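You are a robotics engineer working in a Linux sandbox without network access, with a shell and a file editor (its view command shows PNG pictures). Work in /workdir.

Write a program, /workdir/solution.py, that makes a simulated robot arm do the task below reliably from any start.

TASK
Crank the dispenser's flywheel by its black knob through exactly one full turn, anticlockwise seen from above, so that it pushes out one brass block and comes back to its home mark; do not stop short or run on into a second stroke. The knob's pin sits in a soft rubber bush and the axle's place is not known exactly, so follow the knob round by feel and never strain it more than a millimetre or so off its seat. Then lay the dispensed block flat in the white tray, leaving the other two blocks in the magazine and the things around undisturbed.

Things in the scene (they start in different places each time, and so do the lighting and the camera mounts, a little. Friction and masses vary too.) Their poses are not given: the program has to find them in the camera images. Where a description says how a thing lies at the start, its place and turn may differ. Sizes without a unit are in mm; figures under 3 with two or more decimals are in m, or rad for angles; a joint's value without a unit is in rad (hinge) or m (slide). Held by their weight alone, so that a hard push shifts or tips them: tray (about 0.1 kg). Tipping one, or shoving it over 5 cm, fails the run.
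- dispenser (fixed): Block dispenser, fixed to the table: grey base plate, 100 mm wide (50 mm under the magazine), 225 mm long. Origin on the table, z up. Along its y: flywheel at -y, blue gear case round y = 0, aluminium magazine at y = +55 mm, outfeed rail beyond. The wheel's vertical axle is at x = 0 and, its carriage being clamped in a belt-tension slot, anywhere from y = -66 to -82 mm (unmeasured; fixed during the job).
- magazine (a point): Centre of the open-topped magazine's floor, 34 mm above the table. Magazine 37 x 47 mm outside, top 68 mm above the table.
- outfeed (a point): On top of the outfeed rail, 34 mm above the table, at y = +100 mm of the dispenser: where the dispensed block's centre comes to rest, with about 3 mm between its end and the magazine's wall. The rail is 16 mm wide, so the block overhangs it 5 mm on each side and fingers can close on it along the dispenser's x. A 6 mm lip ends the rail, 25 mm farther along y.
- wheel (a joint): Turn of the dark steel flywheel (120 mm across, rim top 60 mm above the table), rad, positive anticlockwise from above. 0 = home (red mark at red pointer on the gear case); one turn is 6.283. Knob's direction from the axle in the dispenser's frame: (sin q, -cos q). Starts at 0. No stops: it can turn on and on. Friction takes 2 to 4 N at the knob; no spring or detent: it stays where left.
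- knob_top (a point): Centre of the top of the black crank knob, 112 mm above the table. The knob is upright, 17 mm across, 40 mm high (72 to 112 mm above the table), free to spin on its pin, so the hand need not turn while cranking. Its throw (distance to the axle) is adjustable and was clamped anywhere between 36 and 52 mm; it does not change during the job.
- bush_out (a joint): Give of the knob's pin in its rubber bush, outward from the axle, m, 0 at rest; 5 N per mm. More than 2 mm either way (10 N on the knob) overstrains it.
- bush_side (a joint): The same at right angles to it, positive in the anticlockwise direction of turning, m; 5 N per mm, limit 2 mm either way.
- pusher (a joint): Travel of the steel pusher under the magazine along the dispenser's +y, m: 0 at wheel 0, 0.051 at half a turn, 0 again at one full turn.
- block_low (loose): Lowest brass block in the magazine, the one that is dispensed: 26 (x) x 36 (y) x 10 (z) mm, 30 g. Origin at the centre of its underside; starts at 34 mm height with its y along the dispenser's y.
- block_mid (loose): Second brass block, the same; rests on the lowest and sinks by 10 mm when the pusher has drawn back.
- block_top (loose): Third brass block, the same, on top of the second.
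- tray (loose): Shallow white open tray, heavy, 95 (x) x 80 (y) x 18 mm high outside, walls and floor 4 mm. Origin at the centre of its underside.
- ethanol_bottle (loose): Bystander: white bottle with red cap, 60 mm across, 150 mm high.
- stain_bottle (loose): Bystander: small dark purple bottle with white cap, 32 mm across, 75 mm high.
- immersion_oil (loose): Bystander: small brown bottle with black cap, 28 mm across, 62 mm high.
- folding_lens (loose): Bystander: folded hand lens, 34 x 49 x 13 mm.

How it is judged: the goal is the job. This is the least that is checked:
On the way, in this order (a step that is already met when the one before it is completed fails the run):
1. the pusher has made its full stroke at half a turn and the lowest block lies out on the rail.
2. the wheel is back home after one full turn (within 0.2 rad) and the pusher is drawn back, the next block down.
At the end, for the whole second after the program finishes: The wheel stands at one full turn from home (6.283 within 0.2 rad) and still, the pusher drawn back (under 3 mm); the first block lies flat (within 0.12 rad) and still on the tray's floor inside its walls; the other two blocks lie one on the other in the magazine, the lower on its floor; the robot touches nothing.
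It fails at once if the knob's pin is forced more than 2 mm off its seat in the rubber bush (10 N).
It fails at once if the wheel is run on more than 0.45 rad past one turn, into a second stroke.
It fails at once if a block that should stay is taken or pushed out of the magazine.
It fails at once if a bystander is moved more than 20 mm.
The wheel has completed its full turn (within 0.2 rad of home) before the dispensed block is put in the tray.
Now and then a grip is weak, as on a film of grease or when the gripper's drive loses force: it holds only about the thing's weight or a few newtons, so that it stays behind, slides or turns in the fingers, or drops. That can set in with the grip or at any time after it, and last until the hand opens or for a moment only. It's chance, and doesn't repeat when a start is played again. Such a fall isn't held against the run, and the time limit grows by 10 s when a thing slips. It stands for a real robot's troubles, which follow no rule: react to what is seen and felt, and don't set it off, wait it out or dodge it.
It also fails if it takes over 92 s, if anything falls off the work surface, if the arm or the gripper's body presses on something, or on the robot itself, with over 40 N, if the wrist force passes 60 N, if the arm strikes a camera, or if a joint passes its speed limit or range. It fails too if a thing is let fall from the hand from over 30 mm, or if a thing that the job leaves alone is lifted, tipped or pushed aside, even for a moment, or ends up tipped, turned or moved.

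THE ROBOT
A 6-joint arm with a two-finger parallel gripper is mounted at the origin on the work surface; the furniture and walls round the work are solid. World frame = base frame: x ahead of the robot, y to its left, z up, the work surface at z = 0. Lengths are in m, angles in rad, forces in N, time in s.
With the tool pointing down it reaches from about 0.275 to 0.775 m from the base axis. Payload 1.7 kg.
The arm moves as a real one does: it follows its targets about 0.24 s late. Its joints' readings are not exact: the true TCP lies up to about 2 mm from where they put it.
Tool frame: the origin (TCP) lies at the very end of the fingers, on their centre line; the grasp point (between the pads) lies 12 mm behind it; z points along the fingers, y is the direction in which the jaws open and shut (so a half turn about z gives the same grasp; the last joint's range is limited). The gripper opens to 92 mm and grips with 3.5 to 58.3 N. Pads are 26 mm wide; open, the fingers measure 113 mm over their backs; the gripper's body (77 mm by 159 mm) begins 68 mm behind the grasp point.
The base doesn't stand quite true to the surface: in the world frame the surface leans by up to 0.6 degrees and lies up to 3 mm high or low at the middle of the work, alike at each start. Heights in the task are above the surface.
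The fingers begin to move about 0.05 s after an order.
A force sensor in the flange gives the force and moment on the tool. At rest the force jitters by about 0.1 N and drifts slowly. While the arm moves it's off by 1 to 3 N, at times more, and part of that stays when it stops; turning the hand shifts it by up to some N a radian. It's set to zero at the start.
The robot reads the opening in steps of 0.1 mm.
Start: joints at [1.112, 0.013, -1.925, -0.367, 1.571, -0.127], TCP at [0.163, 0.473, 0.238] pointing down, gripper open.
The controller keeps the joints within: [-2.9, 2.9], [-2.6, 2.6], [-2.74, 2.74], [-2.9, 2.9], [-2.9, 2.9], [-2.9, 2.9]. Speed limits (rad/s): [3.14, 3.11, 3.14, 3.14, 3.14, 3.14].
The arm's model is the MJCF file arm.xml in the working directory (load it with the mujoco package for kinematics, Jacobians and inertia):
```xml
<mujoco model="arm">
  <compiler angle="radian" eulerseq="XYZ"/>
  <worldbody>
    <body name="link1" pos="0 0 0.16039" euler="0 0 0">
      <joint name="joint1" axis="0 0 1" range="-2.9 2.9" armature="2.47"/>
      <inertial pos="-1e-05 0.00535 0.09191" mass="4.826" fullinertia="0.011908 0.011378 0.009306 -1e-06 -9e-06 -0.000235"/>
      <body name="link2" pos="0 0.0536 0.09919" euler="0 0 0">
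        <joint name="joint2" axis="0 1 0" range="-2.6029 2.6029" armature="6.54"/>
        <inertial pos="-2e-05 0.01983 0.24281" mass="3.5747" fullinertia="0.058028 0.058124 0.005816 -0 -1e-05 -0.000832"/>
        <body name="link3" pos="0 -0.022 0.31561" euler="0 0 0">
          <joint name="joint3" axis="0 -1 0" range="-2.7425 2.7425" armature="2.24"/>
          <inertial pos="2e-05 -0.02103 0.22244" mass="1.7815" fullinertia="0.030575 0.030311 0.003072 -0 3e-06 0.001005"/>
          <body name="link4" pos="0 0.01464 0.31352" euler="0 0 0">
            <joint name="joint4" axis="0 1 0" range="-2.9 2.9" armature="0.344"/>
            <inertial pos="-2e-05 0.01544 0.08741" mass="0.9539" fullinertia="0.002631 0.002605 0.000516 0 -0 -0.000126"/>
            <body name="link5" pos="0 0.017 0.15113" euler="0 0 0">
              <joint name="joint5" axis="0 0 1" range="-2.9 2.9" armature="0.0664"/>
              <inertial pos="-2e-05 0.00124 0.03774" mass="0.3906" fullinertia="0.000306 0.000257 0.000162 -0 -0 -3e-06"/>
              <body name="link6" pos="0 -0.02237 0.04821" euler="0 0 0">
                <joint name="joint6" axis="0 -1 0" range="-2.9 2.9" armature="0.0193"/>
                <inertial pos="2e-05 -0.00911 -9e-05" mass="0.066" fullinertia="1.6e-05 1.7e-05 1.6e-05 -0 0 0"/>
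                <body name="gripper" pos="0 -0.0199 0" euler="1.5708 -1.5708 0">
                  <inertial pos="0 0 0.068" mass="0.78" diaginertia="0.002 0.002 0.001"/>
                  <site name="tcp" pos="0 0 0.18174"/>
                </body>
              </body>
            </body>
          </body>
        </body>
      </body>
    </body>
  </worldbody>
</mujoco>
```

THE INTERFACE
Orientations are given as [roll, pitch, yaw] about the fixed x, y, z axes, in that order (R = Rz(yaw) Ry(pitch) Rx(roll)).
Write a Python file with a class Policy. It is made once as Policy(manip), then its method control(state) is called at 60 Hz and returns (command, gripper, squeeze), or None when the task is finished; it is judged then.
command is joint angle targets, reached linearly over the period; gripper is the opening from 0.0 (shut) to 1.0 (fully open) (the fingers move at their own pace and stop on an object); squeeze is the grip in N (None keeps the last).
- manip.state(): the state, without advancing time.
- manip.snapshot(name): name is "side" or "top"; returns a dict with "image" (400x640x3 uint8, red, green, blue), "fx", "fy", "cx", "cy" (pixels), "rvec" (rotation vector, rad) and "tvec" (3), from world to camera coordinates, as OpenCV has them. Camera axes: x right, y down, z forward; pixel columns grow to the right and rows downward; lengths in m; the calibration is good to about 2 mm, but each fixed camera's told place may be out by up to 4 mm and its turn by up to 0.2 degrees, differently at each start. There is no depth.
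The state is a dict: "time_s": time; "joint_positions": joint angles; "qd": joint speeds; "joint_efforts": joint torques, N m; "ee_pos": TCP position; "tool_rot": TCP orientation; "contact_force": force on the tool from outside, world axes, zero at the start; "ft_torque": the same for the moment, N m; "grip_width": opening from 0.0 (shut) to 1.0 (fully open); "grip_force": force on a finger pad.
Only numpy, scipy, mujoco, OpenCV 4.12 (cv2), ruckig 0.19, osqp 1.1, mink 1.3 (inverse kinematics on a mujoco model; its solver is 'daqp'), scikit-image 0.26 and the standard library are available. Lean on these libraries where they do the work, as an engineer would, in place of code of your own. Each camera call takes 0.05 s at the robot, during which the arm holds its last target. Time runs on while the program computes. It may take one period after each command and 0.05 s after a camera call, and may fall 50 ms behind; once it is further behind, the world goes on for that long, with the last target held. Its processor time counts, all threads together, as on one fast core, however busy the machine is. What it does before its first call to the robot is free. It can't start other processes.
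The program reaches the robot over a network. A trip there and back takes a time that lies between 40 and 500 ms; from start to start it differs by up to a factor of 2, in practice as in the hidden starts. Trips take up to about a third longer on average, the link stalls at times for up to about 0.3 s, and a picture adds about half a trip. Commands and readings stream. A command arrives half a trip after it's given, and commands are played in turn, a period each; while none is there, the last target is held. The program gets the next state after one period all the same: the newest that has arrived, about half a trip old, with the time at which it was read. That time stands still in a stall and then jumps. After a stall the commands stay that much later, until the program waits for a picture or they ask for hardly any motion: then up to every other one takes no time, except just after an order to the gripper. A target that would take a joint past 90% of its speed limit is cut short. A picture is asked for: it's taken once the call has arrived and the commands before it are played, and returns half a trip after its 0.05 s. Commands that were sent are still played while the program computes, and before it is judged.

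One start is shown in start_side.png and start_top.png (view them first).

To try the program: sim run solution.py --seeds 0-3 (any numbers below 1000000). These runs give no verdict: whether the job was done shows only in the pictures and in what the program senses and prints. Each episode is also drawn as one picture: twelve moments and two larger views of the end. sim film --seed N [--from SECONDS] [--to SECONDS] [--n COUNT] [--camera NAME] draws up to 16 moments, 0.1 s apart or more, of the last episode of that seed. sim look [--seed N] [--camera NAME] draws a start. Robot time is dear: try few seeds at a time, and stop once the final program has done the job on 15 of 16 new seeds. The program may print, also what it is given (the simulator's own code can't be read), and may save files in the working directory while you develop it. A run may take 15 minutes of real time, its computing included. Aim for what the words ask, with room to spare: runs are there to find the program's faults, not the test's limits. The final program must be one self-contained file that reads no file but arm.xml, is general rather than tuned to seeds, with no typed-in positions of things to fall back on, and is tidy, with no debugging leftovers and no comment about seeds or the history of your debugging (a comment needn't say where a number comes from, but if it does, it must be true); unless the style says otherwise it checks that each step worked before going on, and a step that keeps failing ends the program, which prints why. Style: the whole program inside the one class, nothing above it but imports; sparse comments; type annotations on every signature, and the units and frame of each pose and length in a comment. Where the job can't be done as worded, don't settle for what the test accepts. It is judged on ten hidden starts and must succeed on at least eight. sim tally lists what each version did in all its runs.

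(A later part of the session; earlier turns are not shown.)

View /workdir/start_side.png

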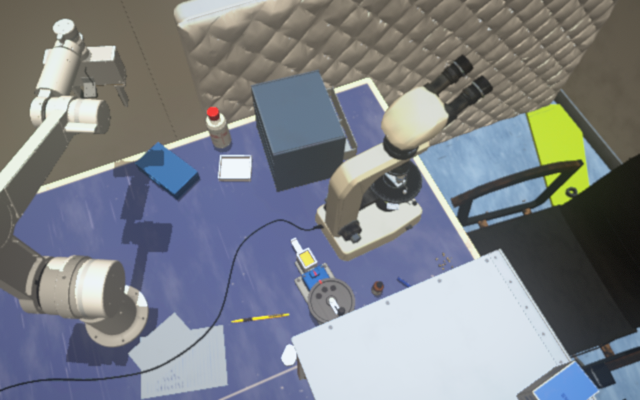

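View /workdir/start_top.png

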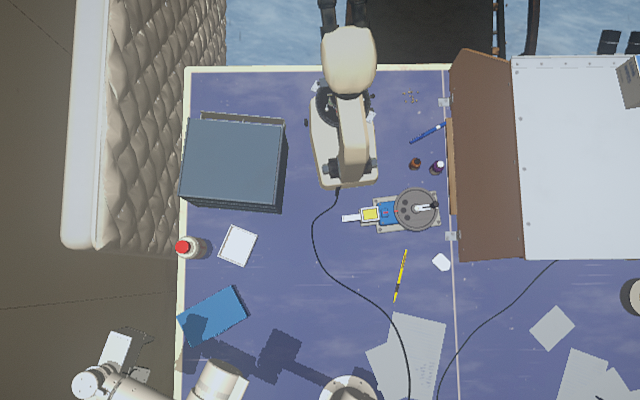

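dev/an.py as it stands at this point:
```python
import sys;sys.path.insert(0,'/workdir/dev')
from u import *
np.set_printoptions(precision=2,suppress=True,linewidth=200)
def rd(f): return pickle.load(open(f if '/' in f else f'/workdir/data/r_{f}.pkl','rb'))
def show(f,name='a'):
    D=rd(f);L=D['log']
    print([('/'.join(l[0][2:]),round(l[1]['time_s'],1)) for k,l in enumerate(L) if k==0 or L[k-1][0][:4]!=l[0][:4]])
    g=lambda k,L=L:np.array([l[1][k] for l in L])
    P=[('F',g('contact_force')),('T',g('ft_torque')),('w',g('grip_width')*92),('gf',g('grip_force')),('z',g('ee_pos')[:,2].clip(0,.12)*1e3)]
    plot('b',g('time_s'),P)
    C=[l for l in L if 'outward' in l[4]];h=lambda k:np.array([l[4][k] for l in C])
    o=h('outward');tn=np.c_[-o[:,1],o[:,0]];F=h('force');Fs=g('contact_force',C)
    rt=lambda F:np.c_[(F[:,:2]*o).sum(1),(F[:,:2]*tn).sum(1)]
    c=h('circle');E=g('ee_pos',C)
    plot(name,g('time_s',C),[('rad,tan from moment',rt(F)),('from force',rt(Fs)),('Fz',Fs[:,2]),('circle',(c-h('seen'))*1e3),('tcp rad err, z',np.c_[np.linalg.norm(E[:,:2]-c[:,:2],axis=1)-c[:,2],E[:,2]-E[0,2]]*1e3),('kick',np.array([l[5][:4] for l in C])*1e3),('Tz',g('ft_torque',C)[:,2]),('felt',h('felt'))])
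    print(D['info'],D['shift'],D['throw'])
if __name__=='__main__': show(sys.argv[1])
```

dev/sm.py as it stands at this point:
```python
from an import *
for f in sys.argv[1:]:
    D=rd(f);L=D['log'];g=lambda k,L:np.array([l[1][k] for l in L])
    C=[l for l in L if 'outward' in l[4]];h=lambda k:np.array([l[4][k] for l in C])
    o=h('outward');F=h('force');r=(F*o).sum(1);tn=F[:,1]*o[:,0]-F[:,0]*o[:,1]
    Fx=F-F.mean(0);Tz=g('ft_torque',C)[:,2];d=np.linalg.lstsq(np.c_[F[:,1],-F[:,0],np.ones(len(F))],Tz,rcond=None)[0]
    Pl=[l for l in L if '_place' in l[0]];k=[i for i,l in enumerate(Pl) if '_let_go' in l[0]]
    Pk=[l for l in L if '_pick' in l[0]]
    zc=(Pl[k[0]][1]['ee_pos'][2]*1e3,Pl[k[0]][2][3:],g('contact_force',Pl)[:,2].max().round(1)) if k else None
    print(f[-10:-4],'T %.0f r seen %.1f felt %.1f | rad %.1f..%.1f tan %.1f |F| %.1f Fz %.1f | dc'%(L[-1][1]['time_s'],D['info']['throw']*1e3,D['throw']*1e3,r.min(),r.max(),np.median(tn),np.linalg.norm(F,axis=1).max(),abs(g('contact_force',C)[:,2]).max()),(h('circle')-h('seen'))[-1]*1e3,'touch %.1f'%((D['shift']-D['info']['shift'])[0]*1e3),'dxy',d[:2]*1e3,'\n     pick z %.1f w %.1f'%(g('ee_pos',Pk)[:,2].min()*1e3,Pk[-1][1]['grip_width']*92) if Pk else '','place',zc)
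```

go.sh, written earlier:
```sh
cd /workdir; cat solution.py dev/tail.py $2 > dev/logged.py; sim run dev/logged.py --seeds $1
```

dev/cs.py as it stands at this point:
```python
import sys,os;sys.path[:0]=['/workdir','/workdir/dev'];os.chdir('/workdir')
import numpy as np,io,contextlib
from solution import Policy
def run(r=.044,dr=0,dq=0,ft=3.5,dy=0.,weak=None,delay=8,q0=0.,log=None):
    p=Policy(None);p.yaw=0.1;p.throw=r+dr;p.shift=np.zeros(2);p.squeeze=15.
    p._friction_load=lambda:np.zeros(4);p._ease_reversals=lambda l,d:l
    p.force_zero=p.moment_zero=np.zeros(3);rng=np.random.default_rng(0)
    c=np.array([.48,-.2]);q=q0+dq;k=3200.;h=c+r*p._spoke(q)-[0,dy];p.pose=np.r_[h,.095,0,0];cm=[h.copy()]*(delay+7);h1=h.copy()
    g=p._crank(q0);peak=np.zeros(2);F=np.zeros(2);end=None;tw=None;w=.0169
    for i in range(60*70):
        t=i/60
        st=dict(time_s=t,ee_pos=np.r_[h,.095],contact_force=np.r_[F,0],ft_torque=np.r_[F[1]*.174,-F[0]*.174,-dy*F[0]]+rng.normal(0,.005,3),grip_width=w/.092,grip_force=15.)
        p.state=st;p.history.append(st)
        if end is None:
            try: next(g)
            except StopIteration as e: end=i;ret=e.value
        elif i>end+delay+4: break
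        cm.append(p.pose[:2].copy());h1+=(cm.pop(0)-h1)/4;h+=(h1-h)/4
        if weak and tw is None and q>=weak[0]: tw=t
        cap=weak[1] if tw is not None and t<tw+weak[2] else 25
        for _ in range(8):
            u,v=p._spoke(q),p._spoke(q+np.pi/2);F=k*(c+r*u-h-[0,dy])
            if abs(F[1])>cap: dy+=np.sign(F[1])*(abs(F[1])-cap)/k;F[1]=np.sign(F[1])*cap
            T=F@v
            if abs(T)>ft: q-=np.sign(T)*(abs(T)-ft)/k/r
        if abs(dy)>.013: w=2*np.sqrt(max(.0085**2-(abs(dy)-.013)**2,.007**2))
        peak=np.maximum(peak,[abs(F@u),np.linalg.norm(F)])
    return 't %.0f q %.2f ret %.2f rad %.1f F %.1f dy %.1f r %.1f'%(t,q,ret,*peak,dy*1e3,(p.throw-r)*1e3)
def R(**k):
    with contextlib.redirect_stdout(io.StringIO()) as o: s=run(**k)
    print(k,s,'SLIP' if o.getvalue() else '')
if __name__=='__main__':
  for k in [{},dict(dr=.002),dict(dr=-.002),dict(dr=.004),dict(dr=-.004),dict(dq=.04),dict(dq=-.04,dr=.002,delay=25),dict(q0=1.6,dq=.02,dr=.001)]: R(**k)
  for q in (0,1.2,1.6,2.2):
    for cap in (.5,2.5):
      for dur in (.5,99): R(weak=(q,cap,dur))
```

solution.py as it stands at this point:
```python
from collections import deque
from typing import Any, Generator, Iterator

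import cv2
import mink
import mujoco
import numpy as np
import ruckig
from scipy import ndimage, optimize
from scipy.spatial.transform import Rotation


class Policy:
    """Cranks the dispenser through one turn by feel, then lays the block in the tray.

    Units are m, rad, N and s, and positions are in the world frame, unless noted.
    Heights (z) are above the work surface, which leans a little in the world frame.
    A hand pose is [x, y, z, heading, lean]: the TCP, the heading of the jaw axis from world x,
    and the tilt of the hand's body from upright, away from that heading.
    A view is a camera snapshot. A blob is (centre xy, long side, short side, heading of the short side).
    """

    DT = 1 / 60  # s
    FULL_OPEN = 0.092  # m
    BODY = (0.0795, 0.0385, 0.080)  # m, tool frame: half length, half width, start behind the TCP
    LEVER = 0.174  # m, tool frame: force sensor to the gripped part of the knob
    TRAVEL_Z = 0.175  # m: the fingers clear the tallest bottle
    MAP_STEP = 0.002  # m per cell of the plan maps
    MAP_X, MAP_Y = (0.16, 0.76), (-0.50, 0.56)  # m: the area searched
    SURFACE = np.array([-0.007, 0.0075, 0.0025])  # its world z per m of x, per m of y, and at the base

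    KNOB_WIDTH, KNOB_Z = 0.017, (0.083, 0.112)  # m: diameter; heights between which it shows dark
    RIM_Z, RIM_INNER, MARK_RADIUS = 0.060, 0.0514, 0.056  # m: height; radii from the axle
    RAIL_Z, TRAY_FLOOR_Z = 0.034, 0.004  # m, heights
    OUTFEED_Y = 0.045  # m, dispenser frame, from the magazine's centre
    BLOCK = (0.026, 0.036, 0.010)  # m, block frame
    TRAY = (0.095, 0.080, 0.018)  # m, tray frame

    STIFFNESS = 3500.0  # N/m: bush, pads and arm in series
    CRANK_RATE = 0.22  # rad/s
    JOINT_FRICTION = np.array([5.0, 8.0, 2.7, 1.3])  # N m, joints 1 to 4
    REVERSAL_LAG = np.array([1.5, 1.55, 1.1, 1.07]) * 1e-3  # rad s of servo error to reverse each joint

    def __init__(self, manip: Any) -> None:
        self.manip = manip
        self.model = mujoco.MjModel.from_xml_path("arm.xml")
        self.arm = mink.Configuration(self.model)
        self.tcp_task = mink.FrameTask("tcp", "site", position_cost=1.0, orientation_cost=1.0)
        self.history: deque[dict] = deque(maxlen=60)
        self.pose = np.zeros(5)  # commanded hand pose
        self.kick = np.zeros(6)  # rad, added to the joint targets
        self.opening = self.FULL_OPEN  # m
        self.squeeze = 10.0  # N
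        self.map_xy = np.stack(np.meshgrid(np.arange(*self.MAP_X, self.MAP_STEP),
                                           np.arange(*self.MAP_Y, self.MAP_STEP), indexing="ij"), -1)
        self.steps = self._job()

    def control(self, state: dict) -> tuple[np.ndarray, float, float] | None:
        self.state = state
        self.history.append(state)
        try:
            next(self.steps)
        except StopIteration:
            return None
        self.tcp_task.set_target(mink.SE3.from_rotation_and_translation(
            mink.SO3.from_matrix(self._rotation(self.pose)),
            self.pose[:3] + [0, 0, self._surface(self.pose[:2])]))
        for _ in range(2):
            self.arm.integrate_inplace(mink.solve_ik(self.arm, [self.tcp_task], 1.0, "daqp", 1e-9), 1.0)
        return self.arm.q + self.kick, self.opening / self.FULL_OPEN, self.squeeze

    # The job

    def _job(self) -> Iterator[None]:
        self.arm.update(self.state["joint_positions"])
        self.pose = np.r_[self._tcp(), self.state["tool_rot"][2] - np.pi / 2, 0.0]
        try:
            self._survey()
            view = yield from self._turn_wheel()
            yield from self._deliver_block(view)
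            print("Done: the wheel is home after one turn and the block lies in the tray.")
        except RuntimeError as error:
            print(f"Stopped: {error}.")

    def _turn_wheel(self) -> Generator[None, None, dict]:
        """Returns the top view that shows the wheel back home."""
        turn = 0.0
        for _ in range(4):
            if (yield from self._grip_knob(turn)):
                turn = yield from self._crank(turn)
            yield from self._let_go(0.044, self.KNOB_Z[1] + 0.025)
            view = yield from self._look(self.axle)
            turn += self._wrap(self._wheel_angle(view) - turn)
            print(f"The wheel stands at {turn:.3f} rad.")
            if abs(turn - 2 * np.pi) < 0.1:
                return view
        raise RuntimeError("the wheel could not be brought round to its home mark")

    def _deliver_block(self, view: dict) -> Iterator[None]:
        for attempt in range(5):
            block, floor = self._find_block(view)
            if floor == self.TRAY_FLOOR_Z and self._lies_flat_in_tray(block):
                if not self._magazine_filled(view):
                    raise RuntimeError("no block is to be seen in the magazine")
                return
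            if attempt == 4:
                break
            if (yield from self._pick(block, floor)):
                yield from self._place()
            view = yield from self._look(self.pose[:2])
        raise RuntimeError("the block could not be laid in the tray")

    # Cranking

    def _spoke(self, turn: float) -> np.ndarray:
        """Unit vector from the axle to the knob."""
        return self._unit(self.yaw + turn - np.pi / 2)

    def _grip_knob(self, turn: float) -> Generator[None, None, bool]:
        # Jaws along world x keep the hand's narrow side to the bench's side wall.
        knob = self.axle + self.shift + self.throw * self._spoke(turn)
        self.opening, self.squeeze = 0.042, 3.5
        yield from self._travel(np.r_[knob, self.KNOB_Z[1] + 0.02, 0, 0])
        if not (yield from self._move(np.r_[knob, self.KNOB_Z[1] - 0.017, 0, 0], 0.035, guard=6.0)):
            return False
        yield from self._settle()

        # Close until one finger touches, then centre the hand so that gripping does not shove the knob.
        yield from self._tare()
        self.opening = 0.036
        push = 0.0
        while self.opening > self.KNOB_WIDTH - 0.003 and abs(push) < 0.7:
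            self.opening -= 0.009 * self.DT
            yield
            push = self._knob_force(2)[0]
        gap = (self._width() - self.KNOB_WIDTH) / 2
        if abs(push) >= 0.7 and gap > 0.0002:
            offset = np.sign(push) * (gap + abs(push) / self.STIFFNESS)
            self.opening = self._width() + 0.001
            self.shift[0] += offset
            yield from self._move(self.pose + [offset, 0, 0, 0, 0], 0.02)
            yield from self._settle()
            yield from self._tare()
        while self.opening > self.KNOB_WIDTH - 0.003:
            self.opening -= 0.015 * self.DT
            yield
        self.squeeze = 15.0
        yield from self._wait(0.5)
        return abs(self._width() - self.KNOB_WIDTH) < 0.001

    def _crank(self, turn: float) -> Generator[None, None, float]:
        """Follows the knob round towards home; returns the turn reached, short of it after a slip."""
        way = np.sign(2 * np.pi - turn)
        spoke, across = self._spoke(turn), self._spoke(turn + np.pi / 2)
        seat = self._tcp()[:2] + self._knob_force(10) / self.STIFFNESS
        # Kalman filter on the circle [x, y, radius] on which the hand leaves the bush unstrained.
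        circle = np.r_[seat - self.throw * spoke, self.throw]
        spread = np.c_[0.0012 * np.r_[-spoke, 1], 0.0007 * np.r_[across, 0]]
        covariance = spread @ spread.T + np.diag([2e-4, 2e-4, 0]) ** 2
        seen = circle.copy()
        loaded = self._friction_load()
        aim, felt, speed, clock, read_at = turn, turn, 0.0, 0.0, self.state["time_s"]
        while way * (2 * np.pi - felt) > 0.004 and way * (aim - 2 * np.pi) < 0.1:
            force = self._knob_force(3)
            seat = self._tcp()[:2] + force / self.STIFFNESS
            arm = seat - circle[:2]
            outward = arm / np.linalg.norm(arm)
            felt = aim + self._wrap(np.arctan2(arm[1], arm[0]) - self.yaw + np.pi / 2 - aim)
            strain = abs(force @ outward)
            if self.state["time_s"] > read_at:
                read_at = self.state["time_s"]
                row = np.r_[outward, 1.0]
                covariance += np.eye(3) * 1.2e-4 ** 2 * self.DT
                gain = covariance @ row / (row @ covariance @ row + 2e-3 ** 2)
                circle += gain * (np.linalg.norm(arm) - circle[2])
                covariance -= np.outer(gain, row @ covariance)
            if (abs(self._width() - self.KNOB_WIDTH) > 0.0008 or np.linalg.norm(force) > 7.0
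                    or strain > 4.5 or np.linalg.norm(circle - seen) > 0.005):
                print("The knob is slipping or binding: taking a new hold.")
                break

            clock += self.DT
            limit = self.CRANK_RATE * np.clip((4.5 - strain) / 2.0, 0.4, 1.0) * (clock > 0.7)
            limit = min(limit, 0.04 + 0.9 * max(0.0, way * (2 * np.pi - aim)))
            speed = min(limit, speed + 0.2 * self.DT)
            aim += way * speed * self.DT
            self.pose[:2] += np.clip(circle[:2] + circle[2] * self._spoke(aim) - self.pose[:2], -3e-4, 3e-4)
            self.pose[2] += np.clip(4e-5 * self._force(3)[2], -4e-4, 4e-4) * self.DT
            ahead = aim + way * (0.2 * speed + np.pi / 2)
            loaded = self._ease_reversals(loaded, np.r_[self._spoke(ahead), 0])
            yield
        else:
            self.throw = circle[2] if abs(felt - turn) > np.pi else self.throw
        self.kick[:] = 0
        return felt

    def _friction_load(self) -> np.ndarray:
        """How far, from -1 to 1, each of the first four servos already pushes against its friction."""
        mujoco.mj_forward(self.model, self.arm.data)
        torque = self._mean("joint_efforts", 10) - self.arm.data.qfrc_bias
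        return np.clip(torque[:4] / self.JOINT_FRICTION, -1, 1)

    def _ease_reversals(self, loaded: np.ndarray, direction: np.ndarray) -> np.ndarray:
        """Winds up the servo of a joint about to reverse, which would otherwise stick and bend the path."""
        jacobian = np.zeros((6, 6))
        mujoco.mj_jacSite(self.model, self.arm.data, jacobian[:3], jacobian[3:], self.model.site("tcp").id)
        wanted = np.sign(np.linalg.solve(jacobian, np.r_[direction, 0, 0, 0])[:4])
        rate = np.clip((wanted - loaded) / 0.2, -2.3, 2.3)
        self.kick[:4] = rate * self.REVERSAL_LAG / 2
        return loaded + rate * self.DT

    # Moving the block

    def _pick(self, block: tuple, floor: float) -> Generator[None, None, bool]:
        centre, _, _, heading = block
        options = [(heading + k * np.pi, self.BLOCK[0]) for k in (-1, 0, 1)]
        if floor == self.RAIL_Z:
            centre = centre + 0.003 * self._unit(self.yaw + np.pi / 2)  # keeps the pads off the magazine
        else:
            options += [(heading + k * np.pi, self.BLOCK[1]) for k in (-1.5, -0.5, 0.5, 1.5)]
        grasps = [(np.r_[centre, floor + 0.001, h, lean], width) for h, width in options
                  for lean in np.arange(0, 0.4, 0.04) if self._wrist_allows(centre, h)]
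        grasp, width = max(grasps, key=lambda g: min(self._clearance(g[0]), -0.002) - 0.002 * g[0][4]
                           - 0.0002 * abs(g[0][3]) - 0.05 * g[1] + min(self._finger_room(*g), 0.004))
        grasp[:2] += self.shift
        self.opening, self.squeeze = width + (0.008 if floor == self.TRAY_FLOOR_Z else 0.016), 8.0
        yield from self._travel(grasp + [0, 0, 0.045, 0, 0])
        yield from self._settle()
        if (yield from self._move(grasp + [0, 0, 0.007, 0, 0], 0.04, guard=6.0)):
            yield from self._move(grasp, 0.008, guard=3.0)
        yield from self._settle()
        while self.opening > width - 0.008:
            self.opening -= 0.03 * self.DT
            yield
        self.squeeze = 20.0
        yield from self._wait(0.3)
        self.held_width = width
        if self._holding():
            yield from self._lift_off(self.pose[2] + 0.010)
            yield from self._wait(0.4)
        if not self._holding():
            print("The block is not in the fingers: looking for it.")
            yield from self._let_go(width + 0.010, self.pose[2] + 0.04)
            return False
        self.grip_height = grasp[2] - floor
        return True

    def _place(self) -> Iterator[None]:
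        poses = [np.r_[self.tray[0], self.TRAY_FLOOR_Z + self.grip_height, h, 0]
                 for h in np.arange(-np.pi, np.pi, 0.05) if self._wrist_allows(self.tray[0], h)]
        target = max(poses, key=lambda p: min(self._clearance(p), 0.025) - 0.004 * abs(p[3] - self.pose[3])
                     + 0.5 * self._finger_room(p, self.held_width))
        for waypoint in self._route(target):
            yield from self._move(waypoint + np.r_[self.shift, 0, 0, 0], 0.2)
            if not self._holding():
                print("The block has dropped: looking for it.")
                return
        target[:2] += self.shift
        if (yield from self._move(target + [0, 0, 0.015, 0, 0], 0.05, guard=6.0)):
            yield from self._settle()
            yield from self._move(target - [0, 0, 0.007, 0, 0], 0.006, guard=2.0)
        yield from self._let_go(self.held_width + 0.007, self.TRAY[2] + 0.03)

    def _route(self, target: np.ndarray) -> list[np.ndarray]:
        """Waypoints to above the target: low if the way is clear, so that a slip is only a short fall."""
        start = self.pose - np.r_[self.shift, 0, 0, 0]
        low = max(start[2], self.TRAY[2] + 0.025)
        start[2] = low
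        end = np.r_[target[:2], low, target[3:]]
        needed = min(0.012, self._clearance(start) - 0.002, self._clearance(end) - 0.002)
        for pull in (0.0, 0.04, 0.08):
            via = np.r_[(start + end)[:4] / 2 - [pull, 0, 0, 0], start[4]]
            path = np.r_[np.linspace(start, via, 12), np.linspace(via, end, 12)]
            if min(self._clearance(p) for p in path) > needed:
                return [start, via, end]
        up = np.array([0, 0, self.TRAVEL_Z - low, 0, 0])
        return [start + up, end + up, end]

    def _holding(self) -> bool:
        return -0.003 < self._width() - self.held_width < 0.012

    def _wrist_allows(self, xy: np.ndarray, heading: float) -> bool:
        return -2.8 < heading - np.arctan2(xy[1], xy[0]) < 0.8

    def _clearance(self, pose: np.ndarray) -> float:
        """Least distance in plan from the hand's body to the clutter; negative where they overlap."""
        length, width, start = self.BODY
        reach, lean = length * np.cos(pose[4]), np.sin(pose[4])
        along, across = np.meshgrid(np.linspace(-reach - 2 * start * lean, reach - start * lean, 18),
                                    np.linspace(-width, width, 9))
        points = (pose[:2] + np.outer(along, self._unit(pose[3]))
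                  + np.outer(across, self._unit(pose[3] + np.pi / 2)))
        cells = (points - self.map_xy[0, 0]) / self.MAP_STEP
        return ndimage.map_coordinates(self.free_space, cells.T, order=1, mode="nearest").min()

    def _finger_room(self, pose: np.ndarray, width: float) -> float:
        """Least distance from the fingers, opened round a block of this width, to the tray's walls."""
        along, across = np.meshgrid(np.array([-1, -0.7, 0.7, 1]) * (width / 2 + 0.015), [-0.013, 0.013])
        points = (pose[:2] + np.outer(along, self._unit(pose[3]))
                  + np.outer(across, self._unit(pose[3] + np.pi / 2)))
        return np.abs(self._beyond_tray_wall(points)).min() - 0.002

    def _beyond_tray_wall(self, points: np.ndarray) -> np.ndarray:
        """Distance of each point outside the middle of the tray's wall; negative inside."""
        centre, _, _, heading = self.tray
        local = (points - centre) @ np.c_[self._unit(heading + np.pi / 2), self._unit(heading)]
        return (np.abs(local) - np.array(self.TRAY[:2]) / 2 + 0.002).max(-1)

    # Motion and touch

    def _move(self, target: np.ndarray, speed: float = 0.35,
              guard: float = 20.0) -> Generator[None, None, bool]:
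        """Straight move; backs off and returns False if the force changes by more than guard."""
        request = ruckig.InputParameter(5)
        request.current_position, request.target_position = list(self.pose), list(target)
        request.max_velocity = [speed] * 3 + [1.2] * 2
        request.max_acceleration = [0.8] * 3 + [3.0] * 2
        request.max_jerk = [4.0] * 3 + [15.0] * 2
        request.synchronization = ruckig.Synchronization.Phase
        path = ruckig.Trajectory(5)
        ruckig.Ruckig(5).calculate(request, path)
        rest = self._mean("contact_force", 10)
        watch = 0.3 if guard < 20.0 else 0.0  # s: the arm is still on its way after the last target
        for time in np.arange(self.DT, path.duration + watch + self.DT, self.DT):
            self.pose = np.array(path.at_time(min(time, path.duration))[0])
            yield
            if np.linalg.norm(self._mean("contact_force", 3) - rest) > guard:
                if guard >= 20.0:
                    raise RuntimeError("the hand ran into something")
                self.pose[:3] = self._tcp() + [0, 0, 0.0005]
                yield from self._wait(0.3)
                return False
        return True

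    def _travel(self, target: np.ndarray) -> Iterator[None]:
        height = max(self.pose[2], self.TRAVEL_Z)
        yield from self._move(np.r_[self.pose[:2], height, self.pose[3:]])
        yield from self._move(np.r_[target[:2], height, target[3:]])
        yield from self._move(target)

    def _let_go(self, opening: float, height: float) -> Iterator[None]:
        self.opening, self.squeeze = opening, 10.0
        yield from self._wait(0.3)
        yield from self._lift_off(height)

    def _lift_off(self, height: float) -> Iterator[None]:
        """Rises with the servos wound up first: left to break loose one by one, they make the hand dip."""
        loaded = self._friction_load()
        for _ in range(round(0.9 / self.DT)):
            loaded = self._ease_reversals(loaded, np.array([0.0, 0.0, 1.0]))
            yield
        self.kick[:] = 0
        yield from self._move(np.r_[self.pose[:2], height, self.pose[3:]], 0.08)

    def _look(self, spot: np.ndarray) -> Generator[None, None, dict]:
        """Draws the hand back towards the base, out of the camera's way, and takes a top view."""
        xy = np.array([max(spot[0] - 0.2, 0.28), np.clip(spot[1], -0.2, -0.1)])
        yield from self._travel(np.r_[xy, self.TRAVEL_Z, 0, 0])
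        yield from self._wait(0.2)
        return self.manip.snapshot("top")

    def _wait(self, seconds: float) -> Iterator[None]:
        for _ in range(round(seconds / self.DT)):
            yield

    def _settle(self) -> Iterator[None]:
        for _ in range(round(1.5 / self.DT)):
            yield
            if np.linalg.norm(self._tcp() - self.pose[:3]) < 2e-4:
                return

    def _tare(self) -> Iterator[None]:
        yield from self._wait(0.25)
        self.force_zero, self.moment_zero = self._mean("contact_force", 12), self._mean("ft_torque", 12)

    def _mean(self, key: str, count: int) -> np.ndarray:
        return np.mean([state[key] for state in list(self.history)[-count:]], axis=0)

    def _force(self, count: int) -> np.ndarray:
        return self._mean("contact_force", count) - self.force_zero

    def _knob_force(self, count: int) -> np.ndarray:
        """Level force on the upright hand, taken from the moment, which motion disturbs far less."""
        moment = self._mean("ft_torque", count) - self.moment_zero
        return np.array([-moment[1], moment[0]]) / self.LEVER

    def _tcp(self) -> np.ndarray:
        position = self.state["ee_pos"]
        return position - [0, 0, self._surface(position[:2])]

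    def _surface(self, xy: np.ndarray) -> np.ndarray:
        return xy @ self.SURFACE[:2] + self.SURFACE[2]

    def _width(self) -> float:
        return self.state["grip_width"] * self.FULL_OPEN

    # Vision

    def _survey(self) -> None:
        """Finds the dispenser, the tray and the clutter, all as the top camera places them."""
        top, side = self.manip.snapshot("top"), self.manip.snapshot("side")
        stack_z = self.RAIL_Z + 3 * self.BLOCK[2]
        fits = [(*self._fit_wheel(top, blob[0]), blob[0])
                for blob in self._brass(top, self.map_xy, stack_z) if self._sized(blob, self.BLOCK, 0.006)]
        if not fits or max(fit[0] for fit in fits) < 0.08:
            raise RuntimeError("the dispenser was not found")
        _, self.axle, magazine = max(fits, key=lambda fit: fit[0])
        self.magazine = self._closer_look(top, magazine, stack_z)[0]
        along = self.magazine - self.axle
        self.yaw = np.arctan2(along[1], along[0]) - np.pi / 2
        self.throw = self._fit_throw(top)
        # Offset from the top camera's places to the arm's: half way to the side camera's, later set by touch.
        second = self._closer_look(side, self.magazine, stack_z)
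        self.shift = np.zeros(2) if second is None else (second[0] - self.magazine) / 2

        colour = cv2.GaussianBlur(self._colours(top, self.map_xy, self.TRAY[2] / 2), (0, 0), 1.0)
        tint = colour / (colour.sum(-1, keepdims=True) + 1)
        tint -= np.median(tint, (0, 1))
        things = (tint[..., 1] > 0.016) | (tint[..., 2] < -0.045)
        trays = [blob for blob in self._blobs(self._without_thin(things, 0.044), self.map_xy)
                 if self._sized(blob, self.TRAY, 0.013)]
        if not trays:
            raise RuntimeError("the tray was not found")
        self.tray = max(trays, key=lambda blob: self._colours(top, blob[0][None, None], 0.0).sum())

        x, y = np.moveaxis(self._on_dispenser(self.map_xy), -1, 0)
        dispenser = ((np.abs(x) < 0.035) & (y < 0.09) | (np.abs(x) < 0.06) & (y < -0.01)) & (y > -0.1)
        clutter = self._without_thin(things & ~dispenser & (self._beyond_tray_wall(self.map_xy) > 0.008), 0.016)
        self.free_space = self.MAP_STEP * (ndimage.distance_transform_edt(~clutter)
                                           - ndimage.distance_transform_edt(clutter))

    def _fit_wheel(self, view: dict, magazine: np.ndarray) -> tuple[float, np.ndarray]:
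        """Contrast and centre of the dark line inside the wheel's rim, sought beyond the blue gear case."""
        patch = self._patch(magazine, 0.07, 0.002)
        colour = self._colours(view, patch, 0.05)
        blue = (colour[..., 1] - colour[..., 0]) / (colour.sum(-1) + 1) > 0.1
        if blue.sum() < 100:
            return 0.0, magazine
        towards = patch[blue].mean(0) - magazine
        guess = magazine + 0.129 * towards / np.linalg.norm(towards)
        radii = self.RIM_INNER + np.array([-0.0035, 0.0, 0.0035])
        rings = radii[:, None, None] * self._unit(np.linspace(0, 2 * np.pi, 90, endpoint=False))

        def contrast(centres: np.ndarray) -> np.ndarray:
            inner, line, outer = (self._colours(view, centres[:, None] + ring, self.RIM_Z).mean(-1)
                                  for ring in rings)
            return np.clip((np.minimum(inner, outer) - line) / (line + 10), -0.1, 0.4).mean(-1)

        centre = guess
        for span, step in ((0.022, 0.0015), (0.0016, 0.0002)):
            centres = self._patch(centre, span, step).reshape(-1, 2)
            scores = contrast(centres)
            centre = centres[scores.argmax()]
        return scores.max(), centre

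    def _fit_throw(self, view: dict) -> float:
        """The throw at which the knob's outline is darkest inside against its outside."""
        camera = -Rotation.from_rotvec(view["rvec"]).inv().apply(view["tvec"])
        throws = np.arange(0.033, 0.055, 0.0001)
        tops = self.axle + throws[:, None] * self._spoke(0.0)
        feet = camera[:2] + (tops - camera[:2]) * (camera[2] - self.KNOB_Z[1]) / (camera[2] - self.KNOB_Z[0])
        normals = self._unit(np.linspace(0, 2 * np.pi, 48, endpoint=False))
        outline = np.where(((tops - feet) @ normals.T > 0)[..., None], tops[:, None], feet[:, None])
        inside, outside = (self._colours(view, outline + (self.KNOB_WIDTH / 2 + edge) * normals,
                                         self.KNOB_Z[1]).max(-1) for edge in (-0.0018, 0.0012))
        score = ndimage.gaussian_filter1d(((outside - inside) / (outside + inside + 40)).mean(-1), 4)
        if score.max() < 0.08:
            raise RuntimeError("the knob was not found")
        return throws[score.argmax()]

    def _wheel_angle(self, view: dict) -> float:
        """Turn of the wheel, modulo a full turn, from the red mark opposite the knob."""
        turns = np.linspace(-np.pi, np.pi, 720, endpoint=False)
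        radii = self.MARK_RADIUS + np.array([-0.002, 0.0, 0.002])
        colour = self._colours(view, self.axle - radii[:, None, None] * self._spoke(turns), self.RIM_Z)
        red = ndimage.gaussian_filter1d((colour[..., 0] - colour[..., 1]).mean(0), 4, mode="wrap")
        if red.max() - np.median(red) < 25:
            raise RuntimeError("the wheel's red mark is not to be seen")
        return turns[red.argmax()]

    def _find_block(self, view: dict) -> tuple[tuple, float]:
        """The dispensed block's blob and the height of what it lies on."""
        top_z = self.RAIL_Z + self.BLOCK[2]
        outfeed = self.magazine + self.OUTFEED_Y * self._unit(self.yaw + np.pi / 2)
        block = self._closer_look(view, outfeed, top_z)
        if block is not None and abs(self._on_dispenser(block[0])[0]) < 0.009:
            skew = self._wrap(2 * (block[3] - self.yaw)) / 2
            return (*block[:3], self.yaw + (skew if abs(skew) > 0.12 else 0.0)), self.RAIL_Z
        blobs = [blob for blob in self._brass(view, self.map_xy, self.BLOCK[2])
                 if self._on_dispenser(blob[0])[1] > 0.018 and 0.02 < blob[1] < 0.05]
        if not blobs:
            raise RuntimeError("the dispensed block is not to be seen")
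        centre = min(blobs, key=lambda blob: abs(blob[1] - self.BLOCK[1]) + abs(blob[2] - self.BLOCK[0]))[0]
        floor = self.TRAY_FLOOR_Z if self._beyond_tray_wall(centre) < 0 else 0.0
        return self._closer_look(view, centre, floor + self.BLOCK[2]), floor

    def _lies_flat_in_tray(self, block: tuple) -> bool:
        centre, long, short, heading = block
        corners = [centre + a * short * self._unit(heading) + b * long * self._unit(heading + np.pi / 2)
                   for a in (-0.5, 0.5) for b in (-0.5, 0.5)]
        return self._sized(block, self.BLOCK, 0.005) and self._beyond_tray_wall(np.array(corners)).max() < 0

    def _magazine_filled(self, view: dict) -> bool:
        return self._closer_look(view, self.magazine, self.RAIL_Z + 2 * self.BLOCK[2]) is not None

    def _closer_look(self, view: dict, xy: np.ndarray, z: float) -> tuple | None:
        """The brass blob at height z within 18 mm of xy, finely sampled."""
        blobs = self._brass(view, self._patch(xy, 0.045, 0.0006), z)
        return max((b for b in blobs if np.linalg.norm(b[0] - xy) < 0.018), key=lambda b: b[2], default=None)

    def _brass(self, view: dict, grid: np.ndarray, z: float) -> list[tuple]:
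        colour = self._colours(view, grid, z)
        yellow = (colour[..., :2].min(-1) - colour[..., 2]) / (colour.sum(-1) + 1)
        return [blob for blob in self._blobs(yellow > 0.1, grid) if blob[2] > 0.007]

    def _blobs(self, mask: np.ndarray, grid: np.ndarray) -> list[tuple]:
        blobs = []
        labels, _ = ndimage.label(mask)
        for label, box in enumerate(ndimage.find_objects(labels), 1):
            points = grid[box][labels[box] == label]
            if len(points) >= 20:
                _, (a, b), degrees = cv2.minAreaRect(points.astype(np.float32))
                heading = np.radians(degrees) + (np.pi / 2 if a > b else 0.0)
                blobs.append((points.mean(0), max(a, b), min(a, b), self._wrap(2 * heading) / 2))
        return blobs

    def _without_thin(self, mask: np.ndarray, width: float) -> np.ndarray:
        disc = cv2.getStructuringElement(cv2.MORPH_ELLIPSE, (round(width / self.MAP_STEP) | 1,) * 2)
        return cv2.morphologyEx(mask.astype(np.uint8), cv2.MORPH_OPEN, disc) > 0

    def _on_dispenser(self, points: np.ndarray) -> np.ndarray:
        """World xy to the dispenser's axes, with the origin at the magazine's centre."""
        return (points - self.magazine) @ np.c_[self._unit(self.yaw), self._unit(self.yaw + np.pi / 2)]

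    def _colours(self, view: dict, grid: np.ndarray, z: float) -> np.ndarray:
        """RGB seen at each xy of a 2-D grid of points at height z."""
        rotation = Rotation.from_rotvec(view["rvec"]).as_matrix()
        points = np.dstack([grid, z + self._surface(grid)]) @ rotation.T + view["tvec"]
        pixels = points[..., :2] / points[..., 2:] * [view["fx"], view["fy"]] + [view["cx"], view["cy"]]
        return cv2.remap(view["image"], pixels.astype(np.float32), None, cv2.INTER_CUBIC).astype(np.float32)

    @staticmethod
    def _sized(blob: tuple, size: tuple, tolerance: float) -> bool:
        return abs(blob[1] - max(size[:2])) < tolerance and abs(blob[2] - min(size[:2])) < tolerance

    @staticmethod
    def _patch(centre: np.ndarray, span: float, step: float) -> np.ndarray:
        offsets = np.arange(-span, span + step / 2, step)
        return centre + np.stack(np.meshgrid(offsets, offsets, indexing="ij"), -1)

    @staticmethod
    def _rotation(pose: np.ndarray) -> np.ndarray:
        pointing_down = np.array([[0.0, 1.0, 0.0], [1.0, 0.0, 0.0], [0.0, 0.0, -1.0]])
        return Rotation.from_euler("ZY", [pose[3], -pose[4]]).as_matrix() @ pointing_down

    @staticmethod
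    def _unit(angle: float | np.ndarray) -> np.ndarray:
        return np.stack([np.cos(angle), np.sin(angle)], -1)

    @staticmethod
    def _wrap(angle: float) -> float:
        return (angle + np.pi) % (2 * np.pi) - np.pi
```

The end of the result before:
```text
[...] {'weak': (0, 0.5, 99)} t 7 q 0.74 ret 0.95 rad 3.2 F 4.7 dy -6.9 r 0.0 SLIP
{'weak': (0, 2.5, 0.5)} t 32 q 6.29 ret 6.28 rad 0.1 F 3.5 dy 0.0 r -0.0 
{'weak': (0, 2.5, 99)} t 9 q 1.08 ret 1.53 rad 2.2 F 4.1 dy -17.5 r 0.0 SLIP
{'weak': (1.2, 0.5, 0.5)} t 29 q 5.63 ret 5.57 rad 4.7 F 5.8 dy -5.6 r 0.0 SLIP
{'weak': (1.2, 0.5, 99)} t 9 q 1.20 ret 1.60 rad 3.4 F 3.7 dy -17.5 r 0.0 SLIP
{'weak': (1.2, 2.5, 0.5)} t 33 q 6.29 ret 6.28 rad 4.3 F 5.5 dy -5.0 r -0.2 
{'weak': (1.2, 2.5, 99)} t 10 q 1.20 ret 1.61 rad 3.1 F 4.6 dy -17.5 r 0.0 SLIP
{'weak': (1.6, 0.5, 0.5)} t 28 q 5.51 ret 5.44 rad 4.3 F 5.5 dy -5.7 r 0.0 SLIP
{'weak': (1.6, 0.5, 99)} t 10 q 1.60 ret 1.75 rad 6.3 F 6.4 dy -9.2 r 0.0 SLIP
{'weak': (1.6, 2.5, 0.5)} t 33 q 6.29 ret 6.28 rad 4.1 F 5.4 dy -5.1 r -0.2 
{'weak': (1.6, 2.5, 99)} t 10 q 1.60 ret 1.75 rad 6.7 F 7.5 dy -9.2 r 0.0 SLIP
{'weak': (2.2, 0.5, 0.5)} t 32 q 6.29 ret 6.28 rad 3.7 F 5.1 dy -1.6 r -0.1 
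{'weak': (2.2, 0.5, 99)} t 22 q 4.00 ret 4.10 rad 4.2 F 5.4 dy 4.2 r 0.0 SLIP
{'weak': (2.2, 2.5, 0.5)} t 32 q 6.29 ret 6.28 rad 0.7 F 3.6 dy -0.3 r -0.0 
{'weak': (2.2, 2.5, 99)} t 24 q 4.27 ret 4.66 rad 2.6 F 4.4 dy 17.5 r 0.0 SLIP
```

```bash
cd /workdir; python - <<'E'
s=open('solution.py').read()
a=s.index("    def _crank(");b=s.index("    def _friction_load")
s=s[:a]+'''    def _crank(self, turn: float) -> Generator[None, None, float]:
        """Follows the knob round towards home; returns the turn reached, short of it after a slip."""
        way = np.sign(2 * np.pi - turn)
        spoke, across = self._spoke(turn), self._spoke(turn + np.pi / 2)
        # Kalman filter on the circle [x, y, radius] on which the hand leaves the bush unstrained.
        seen = np.r_[self._tcp()[:2] + self._knob_force(10) / self.STIFFNESS - self.throw * spoke, self.throw]
        spread = np.c_[0.0012 * np.r_[-spoke, 1], 0.0007 * np.r_[across, 0]]
        circle, covariance = seen.copy(), spread @ spread.T + np.diag([2e-4, 2e-4, 0]) ** 2
        loaded = self._friction_load()
        aim, felt, speed, clock, usual_drag = turn, turn, 0.0, 0.0, 0.0
        wrenches = []
        while way * (2 * np.pi - felt) > 0.004 and way * (aim - 2 * np.pi) < 0.1:
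            force = self._knob_force(3)
            seat = self._tcp()[:2] + force / self.STIFFNESS - circle[:2]
            felt = aim + self._wrap(np.arctan2(seat[1], seat[0]) - self.yaw + np.pi / 2 - aim)
            outward = self._spoke(felt)
            strain, drag = abs(force @ outward), -way * force @ self._spoke(felt + np.pi / 2)
            if self.state["time_s"] > self.history[-2]["time_s"]:
                miss, row = np.linalg.norm(seat) - circle[2], np.r_[outward, 1.0]
                # A large miss most likely means that the knob has crept along the pads, in y.
                covariance += np.diag([1.2e-4, 1.2e-4 + abs(miss), 1.2e-4]) ** 2 * self.DT
                gain = covariance @ row / (row @ covariance @ row + 2e-3 ** 2)
                circle += gain * miss
                covariance -= np.outer(gain, row @ covariance)
                wrenches.append([*force, self.state["ft_torque"][2]])

            # The wheel's friction is steady, so the drag falls only when the knob slides in the fingers.
            usual_drag += (drag - usual_drag) * self.DT / 2.0 * (speed > 0)
            if (abs(self._width() - self.KNOB_WIDTH) > 0.0008 or drag < 0.8 * usual_drag - 0.25 < usual_drag - 0.4
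                    or strain > 4.0 or np.linalg.norm(force) > 6.5 or np.linalg.norm(circle - seen) > 0.008):
                print("The knob is slipping or binding: taking a new hold.")
                break

            clock += self.DT
            limit = self.CRANK_RATE * np.clip((4.0 - strain) / 2.0, 0.3, 1.0) * (clock > 0.7)
            limit = min(limit, 0.04 + 0.9 * max(0.0, way * (2 * np.pi - aim)))
            speed = min(limit, speed + 0.2 * self.DT)
            aim += way * speed * self.DT
            self.pose[:2] += np.clip(circle[:2] + circle[2] * self._spoke(aim) - self.pose[:2], -3e-4, 3e-4)
            self.pose[2] += np.clip(4e-5 * self._force(3)[2], -4e-4, 4e-4) * self.DT
            ahead = aim + way * (0.2 * speed + np.pi / 2)
            loaded = self._ease_reversals(loaded, np.r_[self._spoke(ahead), 0])
            yield
        else:
            if abs(felt - turn) > 4.0:
                # The moment about the hand's axis tells how far along the pads the knob sat.
                fx, fy, moment = np.array(wrenches).T
                offset = np.linalg.lstsq(np.c_[-fx, fy, np.ones_like(fx)], moment, rcond=None)[0][0]
                self.shift[1] += np.clip(0.8 * offset, -0.006, 0.006)
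                self.throw = circle[2]
        self.kick[:] = 0
        return felt

'''+s[b:]
open('solution.py','w').write(s)
E
sed -i 's/g=p._crank(q0);/g=p._crank(q0);p.history.append(dict(time_s=-1,ft_torque=np.zeros(3),contact_force=np.zeros(3)));/' dev/cs.py; python dev/cs.py
cat > dev/drag.py <<'E'
from an import *
P=[]
for f in sys.argv[1:]:
    C=[l for l in rd(f)['log'] if 'outward' in l[4]];h=lambda k:np.array([l[4][k] for l in C])
    o=h('outward');F=h('force');r=(F*o).sum(1);d=-(F[:,1]*o[:,0]-F[:,0]*o[:,1]);u=0;U=[]
    for x,s in zip(d,h('speed')): u+=(x-u)/120*(s>0);U.append(.8*u-.25)
    i=np.linspace(0,len(C)-1,1900).astype(int);P.append((f[-10:],np.c_[r,d,U][i]))
plot('a',np.arange(1900)/60,P,H=170)
E
python dev/drag.py 6ac10b 065dda 85ef05
```

View /workdir/pics/a.png

```text
{} t 32 q 6.29 ret 6.28 rad 0.1 F 3.5 dy 0.0 r -0.0 
{'dr': 0.002} t 32 q 6.29 ret 6.28 rad 0.9 F 3.6 dy 0.0 r -0.0 
{'dr': -0.002} t 32 q 6.29 ret 6.28 rad 1.1 F 3.7 dy 0.0 r 0.0 
{'dr': 0.004} t 32 q 6.29 ret 6.28 rad 2.0 F 4.0 dy 0.0 r -0.0 
{'dr': -0.004} t 32 q 6.29 ret 6.28 rad 2.2 F 4.1 dy 0.0 r 0.0 
{'dq': 0.04} t 32 q 6.29 ret 6.28 rad 1.2 F 3.7 dy 0.0 r 0.0 
{'dq': -0.04, 'dr': 0.002, 'delay': 25} t 32 q 6.30 ret 6.28 rad 1.4 F 3.8 dy 0.0 r -0.0 
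{'q0': 1.6, 'dq': 0.02, 'dr': 0.001} t 25 q 6.29 ret 6.28 rad 0.9 F 3.6 dy 0.0 r -0.0 
{'weak': (0, 0.5, 0.5)} t 32 q 6.29 ret 6.28 rad 0.1 F 3.5 dy 0.0 r -0.0 
{'weak': (0, 0.5, 99)} t 8 q 0.78 ret 0.95 rad 3.5 F 4.9 dy -11.1 r 0.0 SLIP
{'weak': (0, 2.5, 0.5)} t 32 q 6.29 ret 6.28 rad 0.1 F 3.5 dy 0.0 r -0.0 
{'weak': (0, 2.5, 99)} t 9 q 1.08 ret 1.53 rad 2.1 F 4.1 dy -17.3 r 0.0 SLIP
{'weak': (1.2, 0.5, 0.5)} t 7 q 1.20 ret 1.22 rad 2.3 F 3.5 dy -3.3 r 0.0 SLIP
{'weak': (1.2, 0.5, 99)} t 7 q 1.20 ret 1.22 rad 2.3 F 3.5 dy -3.3 r 0.0 SLIP
{'weak': (1.2, 2.5, 0.5)} t 33 q 6.29 ret 6.28 rad 3.9 F 5.3 dy -5.0 r 0.0 
{'weak': (1.2, 2.5, 99)} t 10 q 1.20 ret 1.60 rad 3.0 F 4.6 dy -17.6 r 0.0 SLIP
{'weak': (1.6, 0.5, 0.5)} t 9 q 1.60 ret 1.62 rad 1.9 F 3.5 dy -3.3 r 0.0 SLIP
{'weak': (1.6, 0.5, 99)} t 9 q 1.60 ret 1.62 rad 1.9 F 3.5 dy -3.3 r 0.0 SLIP
{'weak': (1.6, 2.5, 0.5)} t 33 q 6.29 ret 6.28 rad 4.0 F 5.3 dy -5.1 r 0.1 
{'weak': (1.6, 2.5, 99)} t 10 q 1.60 ret 1.74 rad 6.0 F 6.9 dy -8.5 r 0.0 SLIP
{'weak': (2.2, 0.5, 0.5)} t 12 q 2.24 ret 2.22 rad 3.7 F 5.1 dy -1.6 r 0.0 SLIP
{'weak': (2.2, 0.5, 99)} t 12 q 2.24 ret 2.22 rad 3.7 F 5.1 dy -1.6 r 0.0 SLIP
{'weak': (2.2, 2.5, 0.5)} t 32 q 6.29 ret 6.28 rad 0.7 F 3.6 dy -0.3 r -0.0 
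{'weak': (2.2, 2.5, 99)} t 24 q 4.27 ret 4.64 rad 2.5 F 4.3 dy 17.1 r 0.0 SLIP
```

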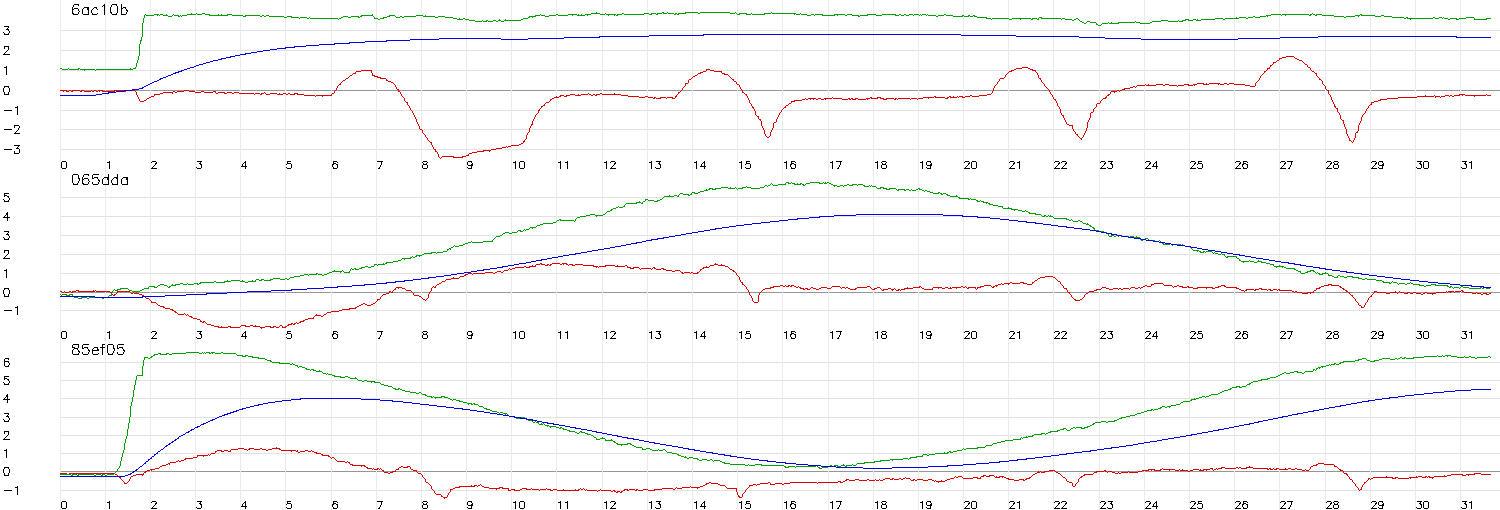

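```bash
cd /workdir; python - <<'E'
s=open('solution.py').read()
def rep(a,b):
    global s
    assert s.count(a)==1,(a,s.count(a)); s=s.replace(a,b)
rep('''            yield from self._settle()
            yield from self._tare()
''','''            yield from self._settle()
''')
rep('''            if (abs(self._width() - self.KNOB_WIDTH) > 0.0008 or drag < 0.8 * usual_drag - 0.25 < usual_drag - 0.4
                    or strain > 4.0 or np.linalg.norm(force) > 6.5 or np.linalg.norm(circle - seen) > 0.008):
''','''            sliding = usual_drag > 1.0 and drag < 0.8 * usual_drag - 0.25
            lost = abs(self._width() - self.KNOB_WIDTH) > 0.0008 or np.linalg.norm(circle - seen) > 0.008
            if sliding or lost or strain > 4.0 or np.linalg.norm(force) > 6.5:
''')
open('solution.py','w').write(s)
E
bash dev/go.sh 4,6,10,11; F=$(ls -t data/r_*|head -4); python dev/sm.py $F; python dev/drag.py $F
```

View /workdir/pics/a.png

```text
seed 4: ran (68.38 s, 0.54 s of it while the program computed)
  peaks (forces smoothed over 0.04 s; joint_speed as a share of its limit): {'wrist_N': 5.4, 'joint_speed': 0.39}
  printed:
    /workdir/data/r_93a51d.pkl
    The wheel stands at 6.274 rad.
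    Done: the wheel is home after one turn and the block lies in the tray.
seed 6: ran (83.52 s, 0.49 s of it while the program computed)
  peaks (forces smoothed over 0.04 s; joint_speed as a share of its limit): {'wrist_N': 5.71, 'joint_speed': 0.4}
  printed:
    /workdir/data/r_f4f654.pkl
    The wheel stands at 6.292 rad.
    The block is not in the fingers: looking for it.
    Done: the wheel is home after one turn and the block lies in the tray.
seed 10: ran (68.54 s, 0.57 s of it while the program computed)
  peaks (forces smoothed over 0.04 s; joint_speed as a share of its limit): {'wrist_N': 6.4, 'joint_speed': 0.69}
  printed:
    /workdir/data/r_df3dc8.pkl
    The wheel stands at 6.266 rad.
    Done: the wheel is home after one turn and the block lies in the tray.
seed 11: ran (68.76 s, 0.53 s of it while the program computed)
  peaks (forces smoothed over 0.04 s; joint_speed as a share of its limit): {'wrist_N': 5.92, 'joint_speed': 0.42}
  printed:
    /workdir/data/r_5b8cca.pkl
    The wheel stands at 6.283 rad.
    Done: the wheel is home after one turn and the block lies in the tray.
seed 4 drawn, picture: /workdir/pics/film_25_4.png
seed 6 drawn, picture: /workdir/pics/film_25_6.png
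seed 10 drawn, picture: /workdir/pics/film_25_10.png
seed 11 drawn, picture: /workdir/pics/film_25_11.png
4 run
f4f654 T 82 r seen 45.9 felt 46.1 | rad -1.1..0.7 tan -2.9 |F| 3.3 Fz 2.2 | dc [-0.04  0.1   0.2 ] touch -2.4 dxy [ 1.95 -3.74] 
     pick z 33.5 w 25.8 place (np.float64(6.701712652534943), array([0.86, 0.  ]), np.float64(6.0))
df3dc8 T 67 r seen 39.6 felt 39.7 | rad -1.0..0.5 tan -3.3 |F| 3.7 Fz 2.6 | dc [-0.19 -0.05  0.1 ] touch 1.3 dxy [ 1.06 -5.93] 
     pick z 33.6 w 26.7 place (np.float64(8.694724139502014), array([-1.09,  0.  ]), np.float64(6.8))
93a51d T 67 r seen 47.1 felt 47.4 | rad -1.1..0.7 tan -2.8 |F| 3.1 Fz 2.2 | dc [-0.39  0.17  0.27] touch 4.6 dxy [ 0.02 -2.08] 
     pick z 33.7 w 26.5 place (np.float64(8.032284067064266), array([-0.09, -0.  ]), np.float64(6.1))
5b8cca T 67 r seen 51.4 felt 51.8 | rad -1.0..0.7 tan -2.6 |F| 2.8 Fz 2.8 | dc [-0.07  0.24  0.36] touch 1.7 dxy [-0.34 -0.64] 
     pick z 34.1 w 25.8 place (np.float64(6.386683725249285), array([0.41, 0.  ]), np.float64(7.7))
```

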